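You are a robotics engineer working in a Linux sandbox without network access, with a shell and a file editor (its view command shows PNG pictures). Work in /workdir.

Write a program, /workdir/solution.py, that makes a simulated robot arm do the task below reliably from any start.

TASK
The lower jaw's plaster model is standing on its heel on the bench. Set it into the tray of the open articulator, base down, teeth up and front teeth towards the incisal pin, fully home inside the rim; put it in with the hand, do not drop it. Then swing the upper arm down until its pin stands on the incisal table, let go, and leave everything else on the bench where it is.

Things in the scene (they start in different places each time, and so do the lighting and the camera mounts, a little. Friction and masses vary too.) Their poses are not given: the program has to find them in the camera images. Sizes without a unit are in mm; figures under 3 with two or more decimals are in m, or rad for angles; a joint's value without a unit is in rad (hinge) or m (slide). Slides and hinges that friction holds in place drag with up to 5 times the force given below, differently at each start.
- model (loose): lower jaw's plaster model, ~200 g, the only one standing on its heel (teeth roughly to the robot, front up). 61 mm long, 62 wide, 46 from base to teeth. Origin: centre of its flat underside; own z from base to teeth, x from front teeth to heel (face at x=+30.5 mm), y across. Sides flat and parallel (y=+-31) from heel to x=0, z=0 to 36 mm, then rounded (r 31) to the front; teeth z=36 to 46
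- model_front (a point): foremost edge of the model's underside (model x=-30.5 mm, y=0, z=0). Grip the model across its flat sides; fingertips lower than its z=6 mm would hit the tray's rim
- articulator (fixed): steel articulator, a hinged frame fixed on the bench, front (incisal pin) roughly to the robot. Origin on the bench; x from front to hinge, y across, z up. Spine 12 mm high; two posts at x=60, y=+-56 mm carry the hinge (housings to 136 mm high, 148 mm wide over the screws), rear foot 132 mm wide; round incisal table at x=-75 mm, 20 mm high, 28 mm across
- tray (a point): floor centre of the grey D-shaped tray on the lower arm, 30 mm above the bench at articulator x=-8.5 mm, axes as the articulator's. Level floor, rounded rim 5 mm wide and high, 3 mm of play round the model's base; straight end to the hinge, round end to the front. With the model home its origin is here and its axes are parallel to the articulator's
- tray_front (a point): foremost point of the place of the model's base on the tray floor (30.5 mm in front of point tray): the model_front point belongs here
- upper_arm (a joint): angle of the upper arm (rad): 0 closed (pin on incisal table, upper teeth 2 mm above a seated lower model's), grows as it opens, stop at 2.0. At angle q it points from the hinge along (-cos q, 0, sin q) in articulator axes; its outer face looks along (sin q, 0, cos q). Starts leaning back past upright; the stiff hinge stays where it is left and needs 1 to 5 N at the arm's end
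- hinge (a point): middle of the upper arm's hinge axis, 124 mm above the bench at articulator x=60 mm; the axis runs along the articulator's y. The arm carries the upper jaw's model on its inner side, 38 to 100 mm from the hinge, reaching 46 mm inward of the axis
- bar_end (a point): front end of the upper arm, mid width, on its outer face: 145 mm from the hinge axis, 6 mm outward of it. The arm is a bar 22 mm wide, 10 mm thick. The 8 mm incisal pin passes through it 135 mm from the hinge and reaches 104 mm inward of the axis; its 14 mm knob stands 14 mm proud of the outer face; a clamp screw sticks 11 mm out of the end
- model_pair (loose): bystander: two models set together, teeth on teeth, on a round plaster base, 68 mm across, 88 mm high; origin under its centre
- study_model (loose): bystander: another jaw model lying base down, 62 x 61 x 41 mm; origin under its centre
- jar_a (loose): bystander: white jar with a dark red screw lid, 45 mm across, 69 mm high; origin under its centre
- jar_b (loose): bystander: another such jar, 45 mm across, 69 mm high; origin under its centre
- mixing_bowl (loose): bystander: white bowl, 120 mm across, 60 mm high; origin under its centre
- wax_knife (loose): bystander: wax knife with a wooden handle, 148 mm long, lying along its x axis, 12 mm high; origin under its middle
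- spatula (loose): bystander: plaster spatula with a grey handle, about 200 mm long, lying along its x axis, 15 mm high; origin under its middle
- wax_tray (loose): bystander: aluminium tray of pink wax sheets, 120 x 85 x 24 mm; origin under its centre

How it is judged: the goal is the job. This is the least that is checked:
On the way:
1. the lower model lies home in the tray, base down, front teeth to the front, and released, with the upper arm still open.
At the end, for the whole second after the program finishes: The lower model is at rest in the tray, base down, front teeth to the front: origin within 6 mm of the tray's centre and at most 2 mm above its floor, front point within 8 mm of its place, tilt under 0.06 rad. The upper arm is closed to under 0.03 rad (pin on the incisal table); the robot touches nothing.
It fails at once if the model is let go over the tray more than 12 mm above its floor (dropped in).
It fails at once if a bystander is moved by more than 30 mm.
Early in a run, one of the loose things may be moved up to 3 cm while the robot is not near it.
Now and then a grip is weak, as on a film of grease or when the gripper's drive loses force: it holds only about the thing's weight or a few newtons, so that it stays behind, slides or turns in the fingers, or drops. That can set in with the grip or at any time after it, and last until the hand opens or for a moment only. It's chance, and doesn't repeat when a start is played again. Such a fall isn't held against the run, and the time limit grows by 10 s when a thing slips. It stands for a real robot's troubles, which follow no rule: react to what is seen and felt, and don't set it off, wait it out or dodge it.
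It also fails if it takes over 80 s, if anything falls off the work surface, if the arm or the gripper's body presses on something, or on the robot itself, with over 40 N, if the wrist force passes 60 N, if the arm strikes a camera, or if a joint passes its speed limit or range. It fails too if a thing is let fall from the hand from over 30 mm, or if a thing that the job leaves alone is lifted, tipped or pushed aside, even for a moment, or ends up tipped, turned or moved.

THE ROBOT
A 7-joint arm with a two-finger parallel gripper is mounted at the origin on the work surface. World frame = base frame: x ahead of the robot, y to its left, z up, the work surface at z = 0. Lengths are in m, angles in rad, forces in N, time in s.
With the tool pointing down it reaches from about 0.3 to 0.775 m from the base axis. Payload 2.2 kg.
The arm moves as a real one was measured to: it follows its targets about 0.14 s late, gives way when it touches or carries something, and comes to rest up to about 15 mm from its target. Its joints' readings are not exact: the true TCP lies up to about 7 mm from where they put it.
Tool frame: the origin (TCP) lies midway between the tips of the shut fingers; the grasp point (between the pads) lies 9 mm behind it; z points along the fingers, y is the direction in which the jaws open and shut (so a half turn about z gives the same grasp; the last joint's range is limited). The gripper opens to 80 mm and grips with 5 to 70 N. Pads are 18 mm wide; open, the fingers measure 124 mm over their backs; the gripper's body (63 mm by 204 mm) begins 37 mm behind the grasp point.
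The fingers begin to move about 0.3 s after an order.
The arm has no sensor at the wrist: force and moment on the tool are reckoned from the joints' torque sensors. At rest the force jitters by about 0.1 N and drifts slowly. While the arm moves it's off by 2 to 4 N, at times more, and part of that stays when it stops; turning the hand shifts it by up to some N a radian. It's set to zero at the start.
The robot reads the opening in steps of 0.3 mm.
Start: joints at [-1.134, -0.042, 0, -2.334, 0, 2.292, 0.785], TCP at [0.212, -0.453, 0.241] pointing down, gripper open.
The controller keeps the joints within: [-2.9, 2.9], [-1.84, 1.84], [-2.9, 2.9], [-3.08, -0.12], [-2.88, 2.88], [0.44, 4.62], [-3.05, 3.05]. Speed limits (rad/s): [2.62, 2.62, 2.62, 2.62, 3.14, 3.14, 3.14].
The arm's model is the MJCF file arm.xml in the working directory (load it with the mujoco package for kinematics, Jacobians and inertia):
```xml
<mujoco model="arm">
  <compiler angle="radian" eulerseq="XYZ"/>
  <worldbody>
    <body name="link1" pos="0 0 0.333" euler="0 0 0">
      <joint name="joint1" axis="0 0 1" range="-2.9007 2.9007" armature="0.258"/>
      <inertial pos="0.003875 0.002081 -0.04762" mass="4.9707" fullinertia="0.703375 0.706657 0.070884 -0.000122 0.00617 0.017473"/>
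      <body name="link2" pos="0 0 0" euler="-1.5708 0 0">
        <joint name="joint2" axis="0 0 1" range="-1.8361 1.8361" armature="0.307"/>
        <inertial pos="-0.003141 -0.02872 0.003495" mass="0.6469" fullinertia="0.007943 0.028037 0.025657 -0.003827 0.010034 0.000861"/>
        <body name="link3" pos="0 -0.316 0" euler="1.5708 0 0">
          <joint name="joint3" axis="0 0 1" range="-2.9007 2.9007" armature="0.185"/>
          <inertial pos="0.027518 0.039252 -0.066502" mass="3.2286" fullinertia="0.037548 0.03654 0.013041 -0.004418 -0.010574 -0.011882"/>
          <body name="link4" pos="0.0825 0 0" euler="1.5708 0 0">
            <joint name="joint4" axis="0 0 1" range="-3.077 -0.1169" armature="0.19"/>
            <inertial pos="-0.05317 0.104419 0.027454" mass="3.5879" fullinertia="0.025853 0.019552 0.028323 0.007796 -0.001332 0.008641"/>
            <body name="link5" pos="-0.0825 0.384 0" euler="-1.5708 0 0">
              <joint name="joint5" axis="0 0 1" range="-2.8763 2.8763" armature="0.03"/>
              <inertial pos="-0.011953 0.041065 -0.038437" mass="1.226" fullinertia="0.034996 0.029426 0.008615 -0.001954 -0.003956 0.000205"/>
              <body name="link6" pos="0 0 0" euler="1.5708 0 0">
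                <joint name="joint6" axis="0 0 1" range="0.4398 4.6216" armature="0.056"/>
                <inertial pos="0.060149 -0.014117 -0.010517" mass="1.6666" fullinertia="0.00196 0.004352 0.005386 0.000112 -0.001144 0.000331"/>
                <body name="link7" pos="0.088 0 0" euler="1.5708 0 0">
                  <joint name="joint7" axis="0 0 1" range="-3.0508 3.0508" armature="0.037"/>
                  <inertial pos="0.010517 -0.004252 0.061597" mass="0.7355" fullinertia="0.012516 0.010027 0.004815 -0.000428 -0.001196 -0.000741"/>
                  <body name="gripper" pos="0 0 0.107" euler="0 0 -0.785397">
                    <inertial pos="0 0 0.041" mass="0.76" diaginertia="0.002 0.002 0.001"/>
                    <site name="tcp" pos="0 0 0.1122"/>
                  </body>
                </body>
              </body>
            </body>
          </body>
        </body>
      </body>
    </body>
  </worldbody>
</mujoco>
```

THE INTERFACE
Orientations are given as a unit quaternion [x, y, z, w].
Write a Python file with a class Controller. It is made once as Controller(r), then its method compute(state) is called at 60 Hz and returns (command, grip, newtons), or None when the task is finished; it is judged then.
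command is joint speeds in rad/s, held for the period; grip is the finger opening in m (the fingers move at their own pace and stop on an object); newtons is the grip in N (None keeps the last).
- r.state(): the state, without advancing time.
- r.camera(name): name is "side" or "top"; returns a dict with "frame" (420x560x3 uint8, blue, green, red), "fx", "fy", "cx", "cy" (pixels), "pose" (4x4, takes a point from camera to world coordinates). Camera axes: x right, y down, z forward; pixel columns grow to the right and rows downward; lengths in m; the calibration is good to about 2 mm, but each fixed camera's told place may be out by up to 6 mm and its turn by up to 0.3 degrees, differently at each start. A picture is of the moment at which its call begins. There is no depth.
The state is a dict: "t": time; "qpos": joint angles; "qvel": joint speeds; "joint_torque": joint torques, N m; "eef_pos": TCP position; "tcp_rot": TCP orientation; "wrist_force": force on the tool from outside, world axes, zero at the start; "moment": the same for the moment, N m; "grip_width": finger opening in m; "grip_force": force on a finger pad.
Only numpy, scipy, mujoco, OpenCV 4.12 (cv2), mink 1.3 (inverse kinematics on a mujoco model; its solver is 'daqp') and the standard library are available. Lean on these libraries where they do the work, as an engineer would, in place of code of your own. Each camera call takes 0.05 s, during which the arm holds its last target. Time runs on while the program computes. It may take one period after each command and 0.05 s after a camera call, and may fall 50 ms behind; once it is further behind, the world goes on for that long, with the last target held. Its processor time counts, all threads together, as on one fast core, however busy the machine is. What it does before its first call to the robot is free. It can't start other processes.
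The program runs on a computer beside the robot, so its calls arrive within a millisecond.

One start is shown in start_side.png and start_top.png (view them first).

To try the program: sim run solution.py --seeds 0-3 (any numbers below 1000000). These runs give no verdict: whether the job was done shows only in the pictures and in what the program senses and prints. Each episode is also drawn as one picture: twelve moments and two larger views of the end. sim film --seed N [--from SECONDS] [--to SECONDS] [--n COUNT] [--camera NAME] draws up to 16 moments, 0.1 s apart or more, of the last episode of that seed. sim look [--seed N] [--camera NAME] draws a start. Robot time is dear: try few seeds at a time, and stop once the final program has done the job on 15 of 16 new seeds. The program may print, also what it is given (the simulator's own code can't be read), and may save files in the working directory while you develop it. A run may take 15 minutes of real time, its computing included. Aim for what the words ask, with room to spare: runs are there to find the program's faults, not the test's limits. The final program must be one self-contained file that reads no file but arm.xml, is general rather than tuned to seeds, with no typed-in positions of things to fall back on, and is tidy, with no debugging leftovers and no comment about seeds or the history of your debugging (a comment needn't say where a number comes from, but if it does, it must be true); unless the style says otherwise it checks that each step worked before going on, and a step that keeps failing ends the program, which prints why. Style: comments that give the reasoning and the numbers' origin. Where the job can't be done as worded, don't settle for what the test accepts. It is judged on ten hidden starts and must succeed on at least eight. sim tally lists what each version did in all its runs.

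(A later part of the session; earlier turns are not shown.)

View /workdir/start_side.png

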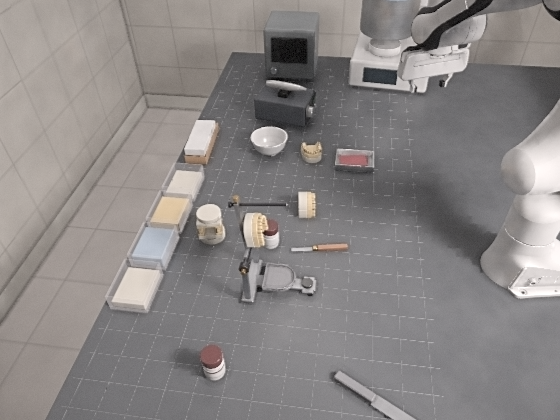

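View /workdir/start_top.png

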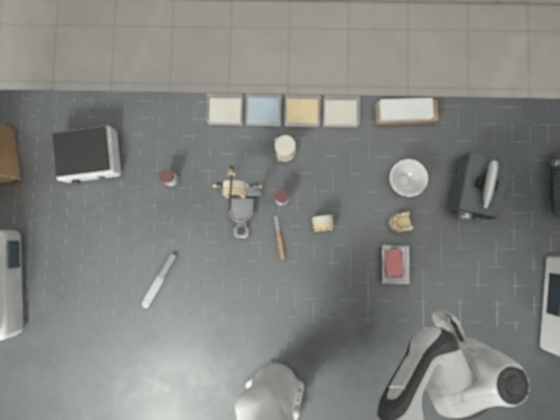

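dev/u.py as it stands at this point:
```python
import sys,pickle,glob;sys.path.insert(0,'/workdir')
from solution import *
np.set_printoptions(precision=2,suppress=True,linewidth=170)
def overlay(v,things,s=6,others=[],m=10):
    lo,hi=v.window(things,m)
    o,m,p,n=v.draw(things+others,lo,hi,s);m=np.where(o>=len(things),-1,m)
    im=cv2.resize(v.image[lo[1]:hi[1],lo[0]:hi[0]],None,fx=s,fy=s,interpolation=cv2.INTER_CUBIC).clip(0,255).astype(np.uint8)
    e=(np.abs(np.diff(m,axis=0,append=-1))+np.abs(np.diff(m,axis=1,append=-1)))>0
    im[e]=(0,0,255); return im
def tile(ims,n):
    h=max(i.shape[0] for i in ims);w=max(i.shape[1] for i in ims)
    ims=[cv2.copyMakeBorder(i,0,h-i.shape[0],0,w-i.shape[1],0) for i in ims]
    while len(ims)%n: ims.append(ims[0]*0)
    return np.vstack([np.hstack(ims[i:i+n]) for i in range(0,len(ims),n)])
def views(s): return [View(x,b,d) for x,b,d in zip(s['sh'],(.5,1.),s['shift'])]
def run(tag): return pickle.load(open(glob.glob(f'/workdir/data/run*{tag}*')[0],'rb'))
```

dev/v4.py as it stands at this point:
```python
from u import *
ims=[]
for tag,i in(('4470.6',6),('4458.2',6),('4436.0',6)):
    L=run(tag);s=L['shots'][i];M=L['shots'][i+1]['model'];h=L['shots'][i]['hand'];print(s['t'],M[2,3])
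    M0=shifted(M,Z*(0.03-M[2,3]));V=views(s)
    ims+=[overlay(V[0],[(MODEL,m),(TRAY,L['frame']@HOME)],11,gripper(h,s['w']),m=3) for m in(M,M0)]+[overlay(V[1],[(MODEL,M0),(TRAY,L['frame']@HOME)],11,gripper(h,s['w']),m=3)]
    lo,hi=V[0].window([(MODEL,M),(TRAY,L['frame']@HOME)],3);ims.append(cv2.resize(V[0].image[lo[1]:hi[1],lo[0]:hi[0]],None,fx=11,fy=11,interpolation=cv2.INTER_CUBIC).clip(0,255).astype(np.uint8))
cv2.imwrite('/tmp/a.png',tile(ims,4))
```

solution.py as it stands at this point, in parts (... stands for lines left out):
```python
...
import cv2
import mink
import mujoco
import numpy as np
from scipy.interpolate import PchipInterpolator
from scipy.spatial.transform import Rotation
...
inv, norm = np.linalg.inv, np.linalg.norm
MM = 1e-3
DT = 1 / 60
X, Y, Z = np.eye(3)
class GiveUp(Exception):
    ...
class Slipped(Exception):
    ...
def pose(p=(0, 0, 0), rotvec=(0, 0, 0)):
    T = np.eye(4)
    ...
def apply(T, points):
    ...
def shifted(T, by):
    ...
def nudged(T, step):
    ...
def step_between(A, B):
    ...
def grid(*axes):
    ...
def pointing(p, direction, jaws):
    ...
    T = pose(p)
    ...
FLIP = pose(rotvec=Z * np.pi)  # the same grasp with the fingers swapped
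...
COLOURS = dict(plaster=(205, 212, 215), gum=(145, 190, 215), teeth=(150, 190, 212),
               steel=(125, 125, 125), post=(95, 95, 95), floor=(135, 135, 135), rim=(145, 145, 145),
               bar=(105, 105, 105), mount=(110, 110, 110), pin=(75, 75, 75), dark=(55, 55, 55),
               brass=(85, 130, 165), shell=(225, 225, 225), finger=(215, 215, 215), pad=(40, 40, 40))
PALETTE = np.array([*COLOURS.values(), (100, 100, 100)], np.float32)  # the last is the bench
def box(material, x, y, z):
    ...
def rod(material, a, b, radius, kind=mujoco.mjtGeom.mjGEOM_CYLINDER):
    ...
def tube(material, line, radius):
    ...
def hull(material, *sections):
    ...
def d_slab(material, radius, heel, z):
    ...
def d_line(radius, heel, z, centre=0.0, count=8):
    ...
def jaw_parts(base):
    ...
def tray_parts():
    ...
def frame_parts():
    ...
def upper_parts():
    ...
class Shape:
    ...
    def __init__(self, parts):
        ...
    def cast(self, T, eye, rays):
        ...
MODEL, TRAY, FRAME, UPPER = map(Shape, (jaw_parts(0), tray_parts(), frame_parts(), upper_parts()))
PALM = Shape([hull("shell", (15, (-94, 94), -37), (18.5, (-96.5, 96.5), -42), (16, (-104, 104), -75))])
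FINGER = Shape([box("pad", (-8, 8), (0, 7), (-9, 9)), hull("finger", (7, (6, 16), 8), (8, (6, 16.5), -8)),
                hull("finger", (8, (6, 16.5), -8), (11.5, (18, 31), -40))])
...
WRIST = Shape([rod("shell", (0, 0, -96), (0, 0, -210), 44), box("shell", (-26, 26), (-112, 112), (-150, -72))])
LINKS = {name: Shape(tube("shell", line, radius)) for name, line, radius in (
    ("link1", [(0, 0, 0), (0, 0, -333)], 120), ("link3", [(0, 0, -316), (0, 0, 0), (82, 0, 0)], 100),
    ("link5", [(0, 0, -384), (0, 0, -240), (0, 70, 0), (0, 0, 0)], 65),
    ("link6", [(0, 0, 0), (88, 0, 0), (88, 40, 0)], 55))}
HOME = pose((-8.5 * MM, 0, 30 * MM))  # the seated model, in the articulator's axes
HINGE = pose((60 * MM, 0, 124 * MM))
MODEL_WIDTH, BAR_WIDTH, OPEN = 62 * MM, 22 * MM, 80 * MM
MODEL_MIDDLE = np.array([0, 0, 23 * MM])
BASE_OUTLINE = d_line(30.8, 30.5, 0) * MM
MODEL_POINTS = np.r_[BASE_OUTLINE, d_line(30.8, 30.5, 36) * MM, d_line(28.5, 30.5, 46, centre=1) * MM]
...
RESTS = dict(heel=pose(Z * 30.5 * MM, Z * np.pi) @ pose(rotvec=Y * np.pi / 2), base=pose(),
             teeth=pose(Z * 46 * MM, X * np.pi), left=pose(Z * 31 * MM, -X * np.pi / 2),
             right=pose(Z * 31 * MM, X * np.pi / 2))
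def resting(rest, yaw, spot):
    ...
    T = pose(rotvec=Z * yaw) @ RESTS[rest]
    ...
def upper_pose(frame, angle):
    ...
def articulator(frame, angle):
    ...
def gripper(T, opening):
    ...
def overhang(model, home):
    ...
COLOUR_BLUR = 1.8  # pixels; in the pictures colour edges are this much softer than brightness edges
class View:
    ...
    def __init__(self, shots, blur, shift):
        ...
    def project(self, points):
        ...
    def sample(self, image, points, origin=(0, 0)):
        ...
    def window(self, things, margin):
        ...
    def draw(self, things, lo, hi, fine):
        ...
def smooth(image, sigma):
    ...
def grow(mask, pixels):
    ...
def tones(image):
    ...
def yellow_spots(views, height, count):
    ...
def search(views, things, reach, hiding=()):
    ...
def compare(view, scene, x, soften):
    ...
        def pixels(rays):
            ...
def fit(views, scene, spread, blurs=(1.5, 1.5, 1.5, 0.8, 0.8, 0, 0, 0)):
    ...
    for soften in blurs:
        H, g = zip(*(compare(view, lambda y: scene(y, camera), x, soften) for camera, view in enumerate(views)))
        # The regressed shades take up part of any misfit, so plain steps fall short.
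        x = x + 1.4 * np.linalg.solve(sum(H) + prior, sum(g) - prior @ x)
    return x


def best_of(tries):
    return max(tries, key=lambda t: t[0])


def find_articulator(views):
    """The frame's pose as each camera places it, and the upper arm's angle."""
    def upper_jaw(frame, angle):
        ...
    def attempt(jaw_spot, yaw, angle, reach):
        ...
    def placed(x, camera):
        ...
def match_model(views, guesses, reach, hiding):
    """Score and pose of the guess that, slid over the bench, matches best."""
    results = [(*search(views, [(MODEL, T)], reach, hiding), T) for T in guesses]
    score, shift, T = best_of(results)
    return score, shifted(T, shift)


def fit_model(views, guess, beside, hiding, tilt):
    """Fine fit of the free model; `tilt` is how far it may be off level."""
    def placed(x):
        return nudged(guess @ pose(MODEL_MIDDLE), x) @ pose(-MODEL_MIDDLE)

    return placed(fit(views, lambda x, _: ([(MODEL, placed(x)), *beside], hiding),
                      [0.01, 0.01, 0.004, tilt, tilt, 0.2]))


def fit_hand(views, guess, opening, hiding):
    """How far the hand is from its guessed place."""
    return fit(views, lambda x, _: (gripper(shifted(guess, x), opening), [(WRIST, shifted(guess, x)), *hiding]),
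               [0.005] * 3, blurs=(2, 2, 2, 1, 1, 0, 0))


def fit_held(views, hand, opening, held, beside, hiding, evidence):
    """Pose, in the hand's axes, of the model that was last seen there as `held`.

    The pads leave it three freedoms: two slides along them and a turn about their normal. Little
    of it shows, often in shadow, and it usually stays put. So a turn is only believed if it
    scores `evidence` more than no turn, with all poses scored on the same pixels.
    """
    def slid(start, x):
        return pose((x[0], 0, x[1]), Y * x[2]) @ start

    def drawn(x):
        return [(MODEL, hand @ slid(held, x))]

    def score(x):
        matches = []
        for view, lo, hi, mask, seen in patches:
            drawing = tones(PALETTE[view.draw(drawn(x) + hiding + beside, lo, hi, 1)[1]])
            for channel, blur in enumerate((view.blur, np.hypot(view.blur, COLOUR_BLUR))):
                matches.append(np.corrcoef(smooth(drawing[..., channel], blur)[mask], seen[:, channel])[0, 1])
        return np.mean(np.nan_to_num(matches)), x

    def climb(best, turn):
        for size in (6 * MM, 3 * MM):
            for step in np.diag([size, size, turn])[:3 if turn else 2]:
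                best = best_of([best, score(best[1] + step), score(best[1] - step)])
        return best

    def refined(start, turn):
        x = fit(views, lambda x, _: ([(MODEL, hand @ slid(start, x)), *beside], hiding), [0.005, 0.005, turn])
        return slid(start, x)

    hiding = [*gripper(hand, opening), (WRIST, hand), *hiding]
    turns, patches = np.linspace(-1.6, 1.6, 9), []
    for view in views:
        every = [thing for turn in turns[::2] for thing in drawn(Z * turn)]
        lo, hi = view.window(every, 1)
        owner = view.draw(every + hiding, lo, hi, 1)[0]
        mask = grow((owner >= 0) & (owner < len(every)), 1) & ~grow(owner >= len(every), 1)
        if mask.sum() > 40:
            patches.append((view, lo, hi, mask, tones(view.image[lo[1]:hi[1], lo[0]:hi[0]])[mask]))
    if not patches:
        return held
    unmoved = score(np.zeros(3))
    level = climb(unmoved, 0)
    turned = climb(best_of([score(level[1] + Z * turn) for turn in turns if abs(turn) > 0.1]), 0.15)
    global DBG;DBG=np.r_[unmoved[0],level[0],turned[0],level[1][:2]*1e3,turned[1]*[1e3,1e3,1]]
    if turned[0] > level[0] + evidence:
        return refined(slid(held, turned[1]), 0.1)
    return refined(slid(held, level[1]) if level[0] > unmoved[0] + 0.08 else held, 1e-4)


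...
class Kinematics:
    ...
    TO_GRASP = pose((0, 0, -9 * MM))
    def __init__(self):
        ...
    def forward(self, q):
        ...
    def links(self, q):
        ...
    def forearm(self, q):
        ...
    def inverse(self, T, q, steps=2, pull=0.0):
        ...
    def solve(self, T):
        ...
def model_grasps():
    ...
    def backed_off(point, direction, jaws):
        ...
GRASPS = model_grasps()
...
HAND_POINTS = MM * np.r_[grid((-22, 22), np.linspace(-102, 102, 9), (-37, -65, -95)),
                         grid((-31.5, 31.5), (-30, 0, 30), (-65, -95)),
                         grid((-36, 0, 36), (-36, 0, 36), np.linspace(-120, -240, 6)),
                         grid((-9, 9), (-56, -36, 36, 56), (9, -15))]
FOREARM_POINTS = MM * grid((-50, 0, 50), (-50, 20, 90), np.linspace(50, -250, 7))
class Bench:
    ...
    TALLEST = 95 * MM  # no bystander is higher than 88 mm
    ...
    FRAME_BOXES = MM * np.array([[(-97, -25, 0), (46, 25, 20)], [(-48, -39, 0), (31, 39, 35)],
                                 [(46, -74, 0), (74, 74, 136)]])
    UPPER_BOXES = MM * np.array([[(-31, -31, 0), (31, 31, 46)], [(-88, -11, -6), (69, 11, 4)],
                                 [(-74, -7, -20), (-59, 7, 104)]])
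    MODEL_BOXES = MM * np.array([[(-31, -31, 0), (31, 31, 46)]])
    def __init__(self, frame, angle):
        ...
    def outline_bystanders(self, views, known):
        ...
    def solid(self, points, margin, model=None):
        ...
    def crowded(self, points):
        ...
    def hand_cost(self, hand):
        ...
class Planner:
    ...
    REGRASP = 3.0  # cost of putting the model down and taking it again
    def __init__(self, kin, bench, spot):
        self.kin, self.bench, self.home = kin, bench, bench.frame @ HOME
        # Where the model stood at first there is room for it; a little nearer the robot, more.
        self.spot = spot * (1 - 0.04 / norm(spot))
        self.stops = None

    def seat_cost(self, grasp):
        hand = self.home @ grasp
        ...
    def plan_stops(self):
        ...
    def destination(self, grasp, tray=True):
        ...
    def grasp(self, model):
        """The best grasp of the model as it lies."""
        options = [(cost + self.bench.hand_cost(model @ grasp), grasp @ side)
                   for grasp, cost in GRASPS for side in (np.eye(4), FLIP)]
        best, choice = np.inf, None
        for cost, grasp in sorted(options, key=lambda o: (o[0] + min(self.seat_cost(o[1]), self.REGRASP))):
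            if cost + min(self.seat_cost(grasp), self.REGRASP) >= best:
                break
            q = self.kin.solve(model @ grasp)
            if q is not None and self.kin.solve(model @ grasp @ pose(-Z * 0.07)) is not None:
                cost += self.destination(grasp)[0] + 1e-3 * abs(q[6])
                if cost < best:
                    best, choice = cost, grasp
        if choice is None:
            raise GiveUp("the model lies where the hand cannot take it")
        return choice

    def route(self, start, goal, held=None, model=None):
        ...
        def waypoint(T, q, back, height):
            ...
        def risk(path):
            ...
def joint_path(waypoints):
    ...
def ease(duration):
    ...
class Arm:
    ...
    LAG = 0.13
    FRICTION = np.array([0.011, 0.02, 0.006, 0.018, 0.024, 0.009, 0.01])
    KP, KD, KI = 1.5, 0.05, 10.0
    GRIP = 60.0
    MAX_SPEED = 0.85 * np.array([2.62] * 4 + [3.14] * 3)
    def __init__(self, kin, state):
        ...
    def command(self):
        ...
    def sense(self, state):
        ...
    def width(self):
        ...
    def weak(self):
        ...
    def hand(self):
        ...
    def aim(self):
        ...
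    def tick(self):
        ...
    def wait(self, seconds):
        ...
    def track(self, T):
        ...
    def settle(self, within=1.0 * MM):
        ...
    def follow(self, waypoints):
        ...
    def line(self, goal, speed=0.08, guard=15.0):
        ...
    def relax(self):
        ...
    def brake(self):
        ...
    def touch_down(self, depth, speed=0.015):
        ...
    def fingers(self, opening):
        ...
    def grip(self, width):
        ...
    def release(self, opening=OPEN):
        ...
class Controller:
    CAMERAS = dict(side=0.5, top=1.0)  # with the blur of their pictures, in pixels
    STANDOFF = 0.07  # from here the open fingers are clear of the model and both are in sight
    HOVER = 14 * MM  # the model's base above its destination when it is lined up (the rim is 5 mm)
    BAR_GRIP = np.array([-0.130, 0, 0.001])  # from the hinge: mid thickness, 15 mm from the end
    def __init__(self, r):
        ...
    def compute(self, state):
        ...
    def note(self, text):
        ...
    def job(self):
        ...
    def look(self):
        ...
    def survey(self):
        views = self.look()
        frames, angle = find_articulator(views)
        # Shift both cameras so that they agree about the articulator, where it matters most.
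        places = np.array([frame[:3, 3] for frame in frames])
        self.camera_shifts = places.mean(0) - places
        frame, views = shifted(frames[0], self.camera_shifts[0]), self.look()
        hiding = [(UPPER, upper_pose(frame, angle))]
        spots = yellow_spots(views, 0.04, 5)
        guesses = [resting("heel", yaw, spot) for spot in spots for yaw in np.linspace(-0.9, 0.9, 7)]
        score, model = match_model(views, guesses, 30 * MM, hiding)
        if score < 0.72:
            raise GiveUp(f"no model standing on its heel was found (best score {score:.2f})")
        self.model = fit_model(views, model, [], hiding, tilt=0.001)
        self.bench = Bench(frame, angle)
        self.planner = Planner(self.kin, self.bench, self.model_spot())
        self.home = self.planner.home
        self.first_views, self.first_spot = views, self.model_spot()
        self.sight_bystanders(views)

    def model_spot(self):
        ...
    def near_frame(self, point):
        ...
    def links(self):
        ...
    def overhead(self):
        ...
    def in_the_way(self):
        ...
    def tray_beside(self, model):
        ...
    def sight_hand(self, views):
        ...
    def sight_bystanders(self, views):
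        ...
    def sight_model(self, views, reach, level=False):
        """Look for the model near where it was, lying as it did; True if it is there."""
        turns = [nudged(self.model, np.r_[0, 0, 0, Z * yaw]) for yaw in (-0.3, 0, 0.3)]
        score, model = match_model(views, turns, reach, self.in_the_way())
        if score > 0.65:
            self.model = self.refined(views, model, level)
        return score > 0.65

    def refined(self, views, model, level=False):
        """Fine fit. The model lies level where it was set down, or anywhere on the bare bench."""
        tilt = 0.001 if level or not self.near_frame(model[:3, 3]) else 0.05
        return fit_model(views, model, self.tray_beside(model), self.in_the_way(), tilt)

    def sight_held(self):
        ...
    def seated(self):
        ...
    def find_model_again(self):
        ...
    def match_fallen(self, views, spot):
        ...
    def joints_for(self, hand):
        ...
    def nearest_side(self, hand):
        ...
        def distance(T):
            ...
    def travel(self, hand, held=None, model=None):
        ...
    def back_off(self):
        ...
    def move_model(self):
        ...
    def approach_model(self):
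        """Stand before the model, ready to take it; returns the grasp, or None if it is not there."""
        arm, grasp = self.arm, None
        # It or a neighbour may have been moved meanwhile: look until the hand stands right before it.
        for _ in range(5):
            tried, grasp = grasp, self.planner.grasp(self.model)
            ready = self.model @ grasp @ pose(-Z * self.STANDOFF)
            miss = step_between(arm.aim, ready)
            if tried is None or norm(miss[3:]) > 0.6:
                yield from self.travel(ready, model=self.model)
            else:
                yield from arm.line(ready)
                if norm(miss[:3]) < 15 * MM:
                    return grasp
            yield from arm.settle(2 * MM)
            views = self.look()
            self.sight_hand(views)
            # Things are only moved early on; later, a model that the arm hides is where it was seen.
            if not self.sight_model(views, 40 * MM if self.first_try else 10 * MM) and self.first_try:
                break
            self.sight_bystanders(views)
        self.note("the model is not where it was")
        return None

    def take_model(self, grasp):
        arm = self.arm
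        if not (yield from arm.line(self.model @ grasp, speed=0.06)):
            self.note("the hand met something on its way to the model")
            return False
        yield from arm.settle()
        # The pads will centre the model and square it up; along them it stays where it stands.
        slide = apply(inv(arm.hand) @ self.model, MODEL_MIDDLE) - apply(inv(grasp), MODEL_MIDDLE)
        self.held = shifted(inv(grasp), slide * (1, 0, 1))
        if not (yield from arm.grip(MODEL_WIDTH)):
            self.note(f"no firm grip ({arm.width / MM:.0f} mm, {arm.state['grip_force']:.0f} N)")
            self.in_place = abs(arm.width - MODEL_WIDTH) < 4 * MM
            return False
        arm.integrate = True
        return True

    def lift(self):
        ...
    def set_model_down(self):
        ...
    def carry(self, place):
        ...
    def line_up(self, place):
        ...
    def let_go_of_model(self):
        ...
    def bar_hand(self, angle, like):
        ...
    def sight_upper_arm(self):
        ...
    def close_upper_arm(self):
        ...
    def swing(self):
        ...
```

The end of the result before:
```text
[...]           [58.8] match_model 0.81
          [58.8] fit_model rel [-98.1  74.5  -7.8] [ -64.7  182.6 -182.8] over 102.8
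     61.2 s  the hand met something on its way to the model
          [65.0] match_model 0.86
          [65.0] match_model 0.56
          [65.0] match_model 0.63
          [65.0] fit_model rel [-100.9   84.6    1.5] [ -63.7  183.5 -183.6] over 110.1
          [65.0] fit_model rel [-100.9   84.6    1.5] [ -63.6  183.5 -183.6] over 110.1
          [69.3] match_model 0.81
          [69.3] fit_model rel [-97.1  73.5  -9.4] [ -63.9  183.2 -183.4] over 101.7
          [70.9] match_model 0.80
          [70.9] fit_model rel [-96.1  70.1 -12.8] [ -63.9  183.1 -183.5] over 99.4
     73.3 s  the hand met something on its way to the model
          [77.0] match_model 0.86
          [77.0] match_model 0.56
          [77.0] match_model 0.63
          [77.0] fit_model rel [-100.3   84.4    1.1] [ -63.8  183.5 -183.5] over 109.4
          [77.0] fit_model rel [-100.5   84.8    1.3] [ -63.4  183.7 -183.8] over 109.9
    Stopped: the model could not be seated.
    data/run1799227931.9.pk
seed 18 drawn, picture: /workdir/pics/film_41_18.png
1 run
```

```bash
cd /workdir; python - <<'E'
s=open('solution.py').read()
def sub(a,b,new):
    global s
    i=s.index(a);j=s.index(b,i);s=s[:i]+new+s[j:]
def rep(a,b):
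    global s
    assert s.count(a)==1,a
    s=s.replace(a,b)
rep("def best_of(tries):",'''def in_sight(views, things, hiding):
    """Whether each camera sees at least half of the things. One alone cannot tell their distance."""
    for view in views:
        lo, hi = view.window(things, 0)
        whole, owner = (view.draw(scene, lo, hi, 1)[0] for scene in (things, things + hiding))
        if ((owner >= 0) & (owner < len(things))).sum() <= (whole >= 0).sum() / 2:
            return False
    return True


def correlation(a, b):
    a, b = a - a.mean(), b - b.mean()
    return a @ b / (norm(a) * norm(b) + 1e-3)


def best_of(tries):''')
rep("np.corrcoef(smooth(drawing[..., channel], blur)[mask], seen[:, channel])[0, 1])","correlation(smooth(drawing[..., channel], blur)[mask], seen[:, channel]))")
rep("np.mean(np.nan_to_num(matches))","np.mean(matches)")
rep('''    """How far the hand is from its guessed place."""
''','''    """How far the hand is from its guessed place; zero if the arm hides it."""
    if not in_sight(views, gripper(guess, opening), hiding):
        return np.zeros(3)
''')
rep('''            # Things are only moved early on; later, a model that the arm hides is where it was seen.
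            if not self.sight_model(views, 40 * MM if self.first_try else 10 * MM) and self.first_try:
                break
            self.sight_bystanders(views)
''','''            if self.first_try:  # things are only moved early on; later ones were seen from a better place
                if not self.sight_model(views, 40 * MM):
                    break
                self.sight_bystanders(views)
''')
rep('''        if score > 0.65:
            self.model = self.refined(views, model, level)
''','''        if score > 0.65:
            clear = in_sight(views, [(MODEL, model)], self.in_the_way())
            self.model = self.refined(views, model, level, rise=4 * MM if clear else 0.01 * MM)
''')
rep("def refined(self, views, model, level=False):","def refined(self, views, model, level=False, rise=4 * MM):")
rep("self.in_the_way(), tilt)","self.in_the_way(), tilt, rise)")
rep('''hiding, tilt):
    """Fine fit of the free model; `tilt` is how far it may be off level."""''','''hiding, tilt, rise):
    """Fine fit of the free model; `tilt` and `rise` say how far off level and height the guess may be."""''')
rep("[0.01, 0.01, 0.004, tilt","[0.01, 0.01, rise, tilt")
rep("hiding, tilt=0.001)","hiding, tilt=0.001, rise=4 * MM)")
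rep('''            self.note("the hand met something on its way to the model")
''','''            self.note("the hand met something on its way to the model")
            self.planner.blocked.append(grasp)
''')
rep('''        self.stops = None

''','''        self.stops = None
        self.blocked = []  # grasps on the way to which the hand met something

''')
rep('''        options = [(cost + self.bench.hand_cost(model @ grasp), grasp @ side)
                   for grasp, cost in GRASPS for side in (np.eye(4), FLIP)]
''','''        options = []
        for grasp, cost in GRASPS:
            cost += self.bench.hand_cost(model @ grasp) + sum(np.allclose(grasp[:, 2], b[:, 2]) for b in self.blocked)
            options += [(cost, grasp), (cost, grasp @ FLIP)]
''')
rep("    global DBG;DBG=np.r_[unmoved[0],level[0],turned[0],level[1][:2]*1e3,turned[1]*[1e3,1e3,1]]\n","")
open('solution.py','w').write(s)
E
cat > dev/v12.py <<'E'
from u import *
K=Kinematics()
for t in sys.argv[1:]:
    L=run(t);o=[]
    for s in L['shots'][2:-1]:
        l=min(L['log'],key=lambda l:abs(l[0]['t']-s['t']));hid=[(a,shifted(T,l[3])) for a,T in K.links(l[0]['qpos'])]+[(UPPER,upper_pose(L['frame'],s['angle']))];th=gripper(s['hand'],s['w']);r=[]
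        for v in views(s):
            lo,hi=v.window(th,0);a,b=(v.draw(x,lo,hi,1)[0] for x in(th,th+hid));r.append(int(100*((b>=0)&(b<3)).sum()/(a>=0).sum()))
        o.append((round(s['t']),*r))
    print(t,o)
L=run('7931.9');ims=[]
for s in L['shots'][2],L['shots'][5]:
    l=min(L['log'],key=lambda l:abs(l[0]['t']-s['t']));ims+=[overlay(v,K.links(l[0]['qpos'])+gripper(s['hand'],.08),2,m=5) for v in views(s)]
cv2.imwrite('/tmp/a.png',tile(ims,2))
E
cd dev; python v12.py 7931.9 7571.6 7287.5 7179.1 7717.4
```

View /tmp/a.png

```text
7931.9 [(6, 100, 100), (7, 100, 100), (19, 100, 47), (23, 71, 16), (25, 70, 20), (31, 100, 46), (35, 72, 18), (41, 100, 46), (48, 71, 18), (49, 70, 19), (55, 100, 47), (59, 71, 19), (65, 100, 46), (69, 72, 18), (71, 70, 19)]
7571.6 [(4, 100, 100), (6, 100, 100), (14, 100, 39), (18, 100, 100), (26, 100, 3), (32, 100, 38), (36, 100, 4), (45, 100, 38), (49, 100, 3), (60, 100, 100), (61, 100, 100), (65, 100, 100), (67, 100, 100)]
7287.5 [(4, 100, 100), (13, 96, 43), (18, 0, 74), (28, 100, 100), (30, 100, 99), (32, 100, 99), (35, 100, 100)]
7179.1 [(5, 100, 100), (14, 100, 37), (18, 100, 100), (26, 100, 100), (28, 100, 99), (30, 100, 99), (33, 100, 100)]
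7717.4 [(5, 100, 100), (16, 94, 37), (20, 100, 100), (27, 100, 100), (29, 100, 99), (31, 100, 99), (34, 100, 100)]
```

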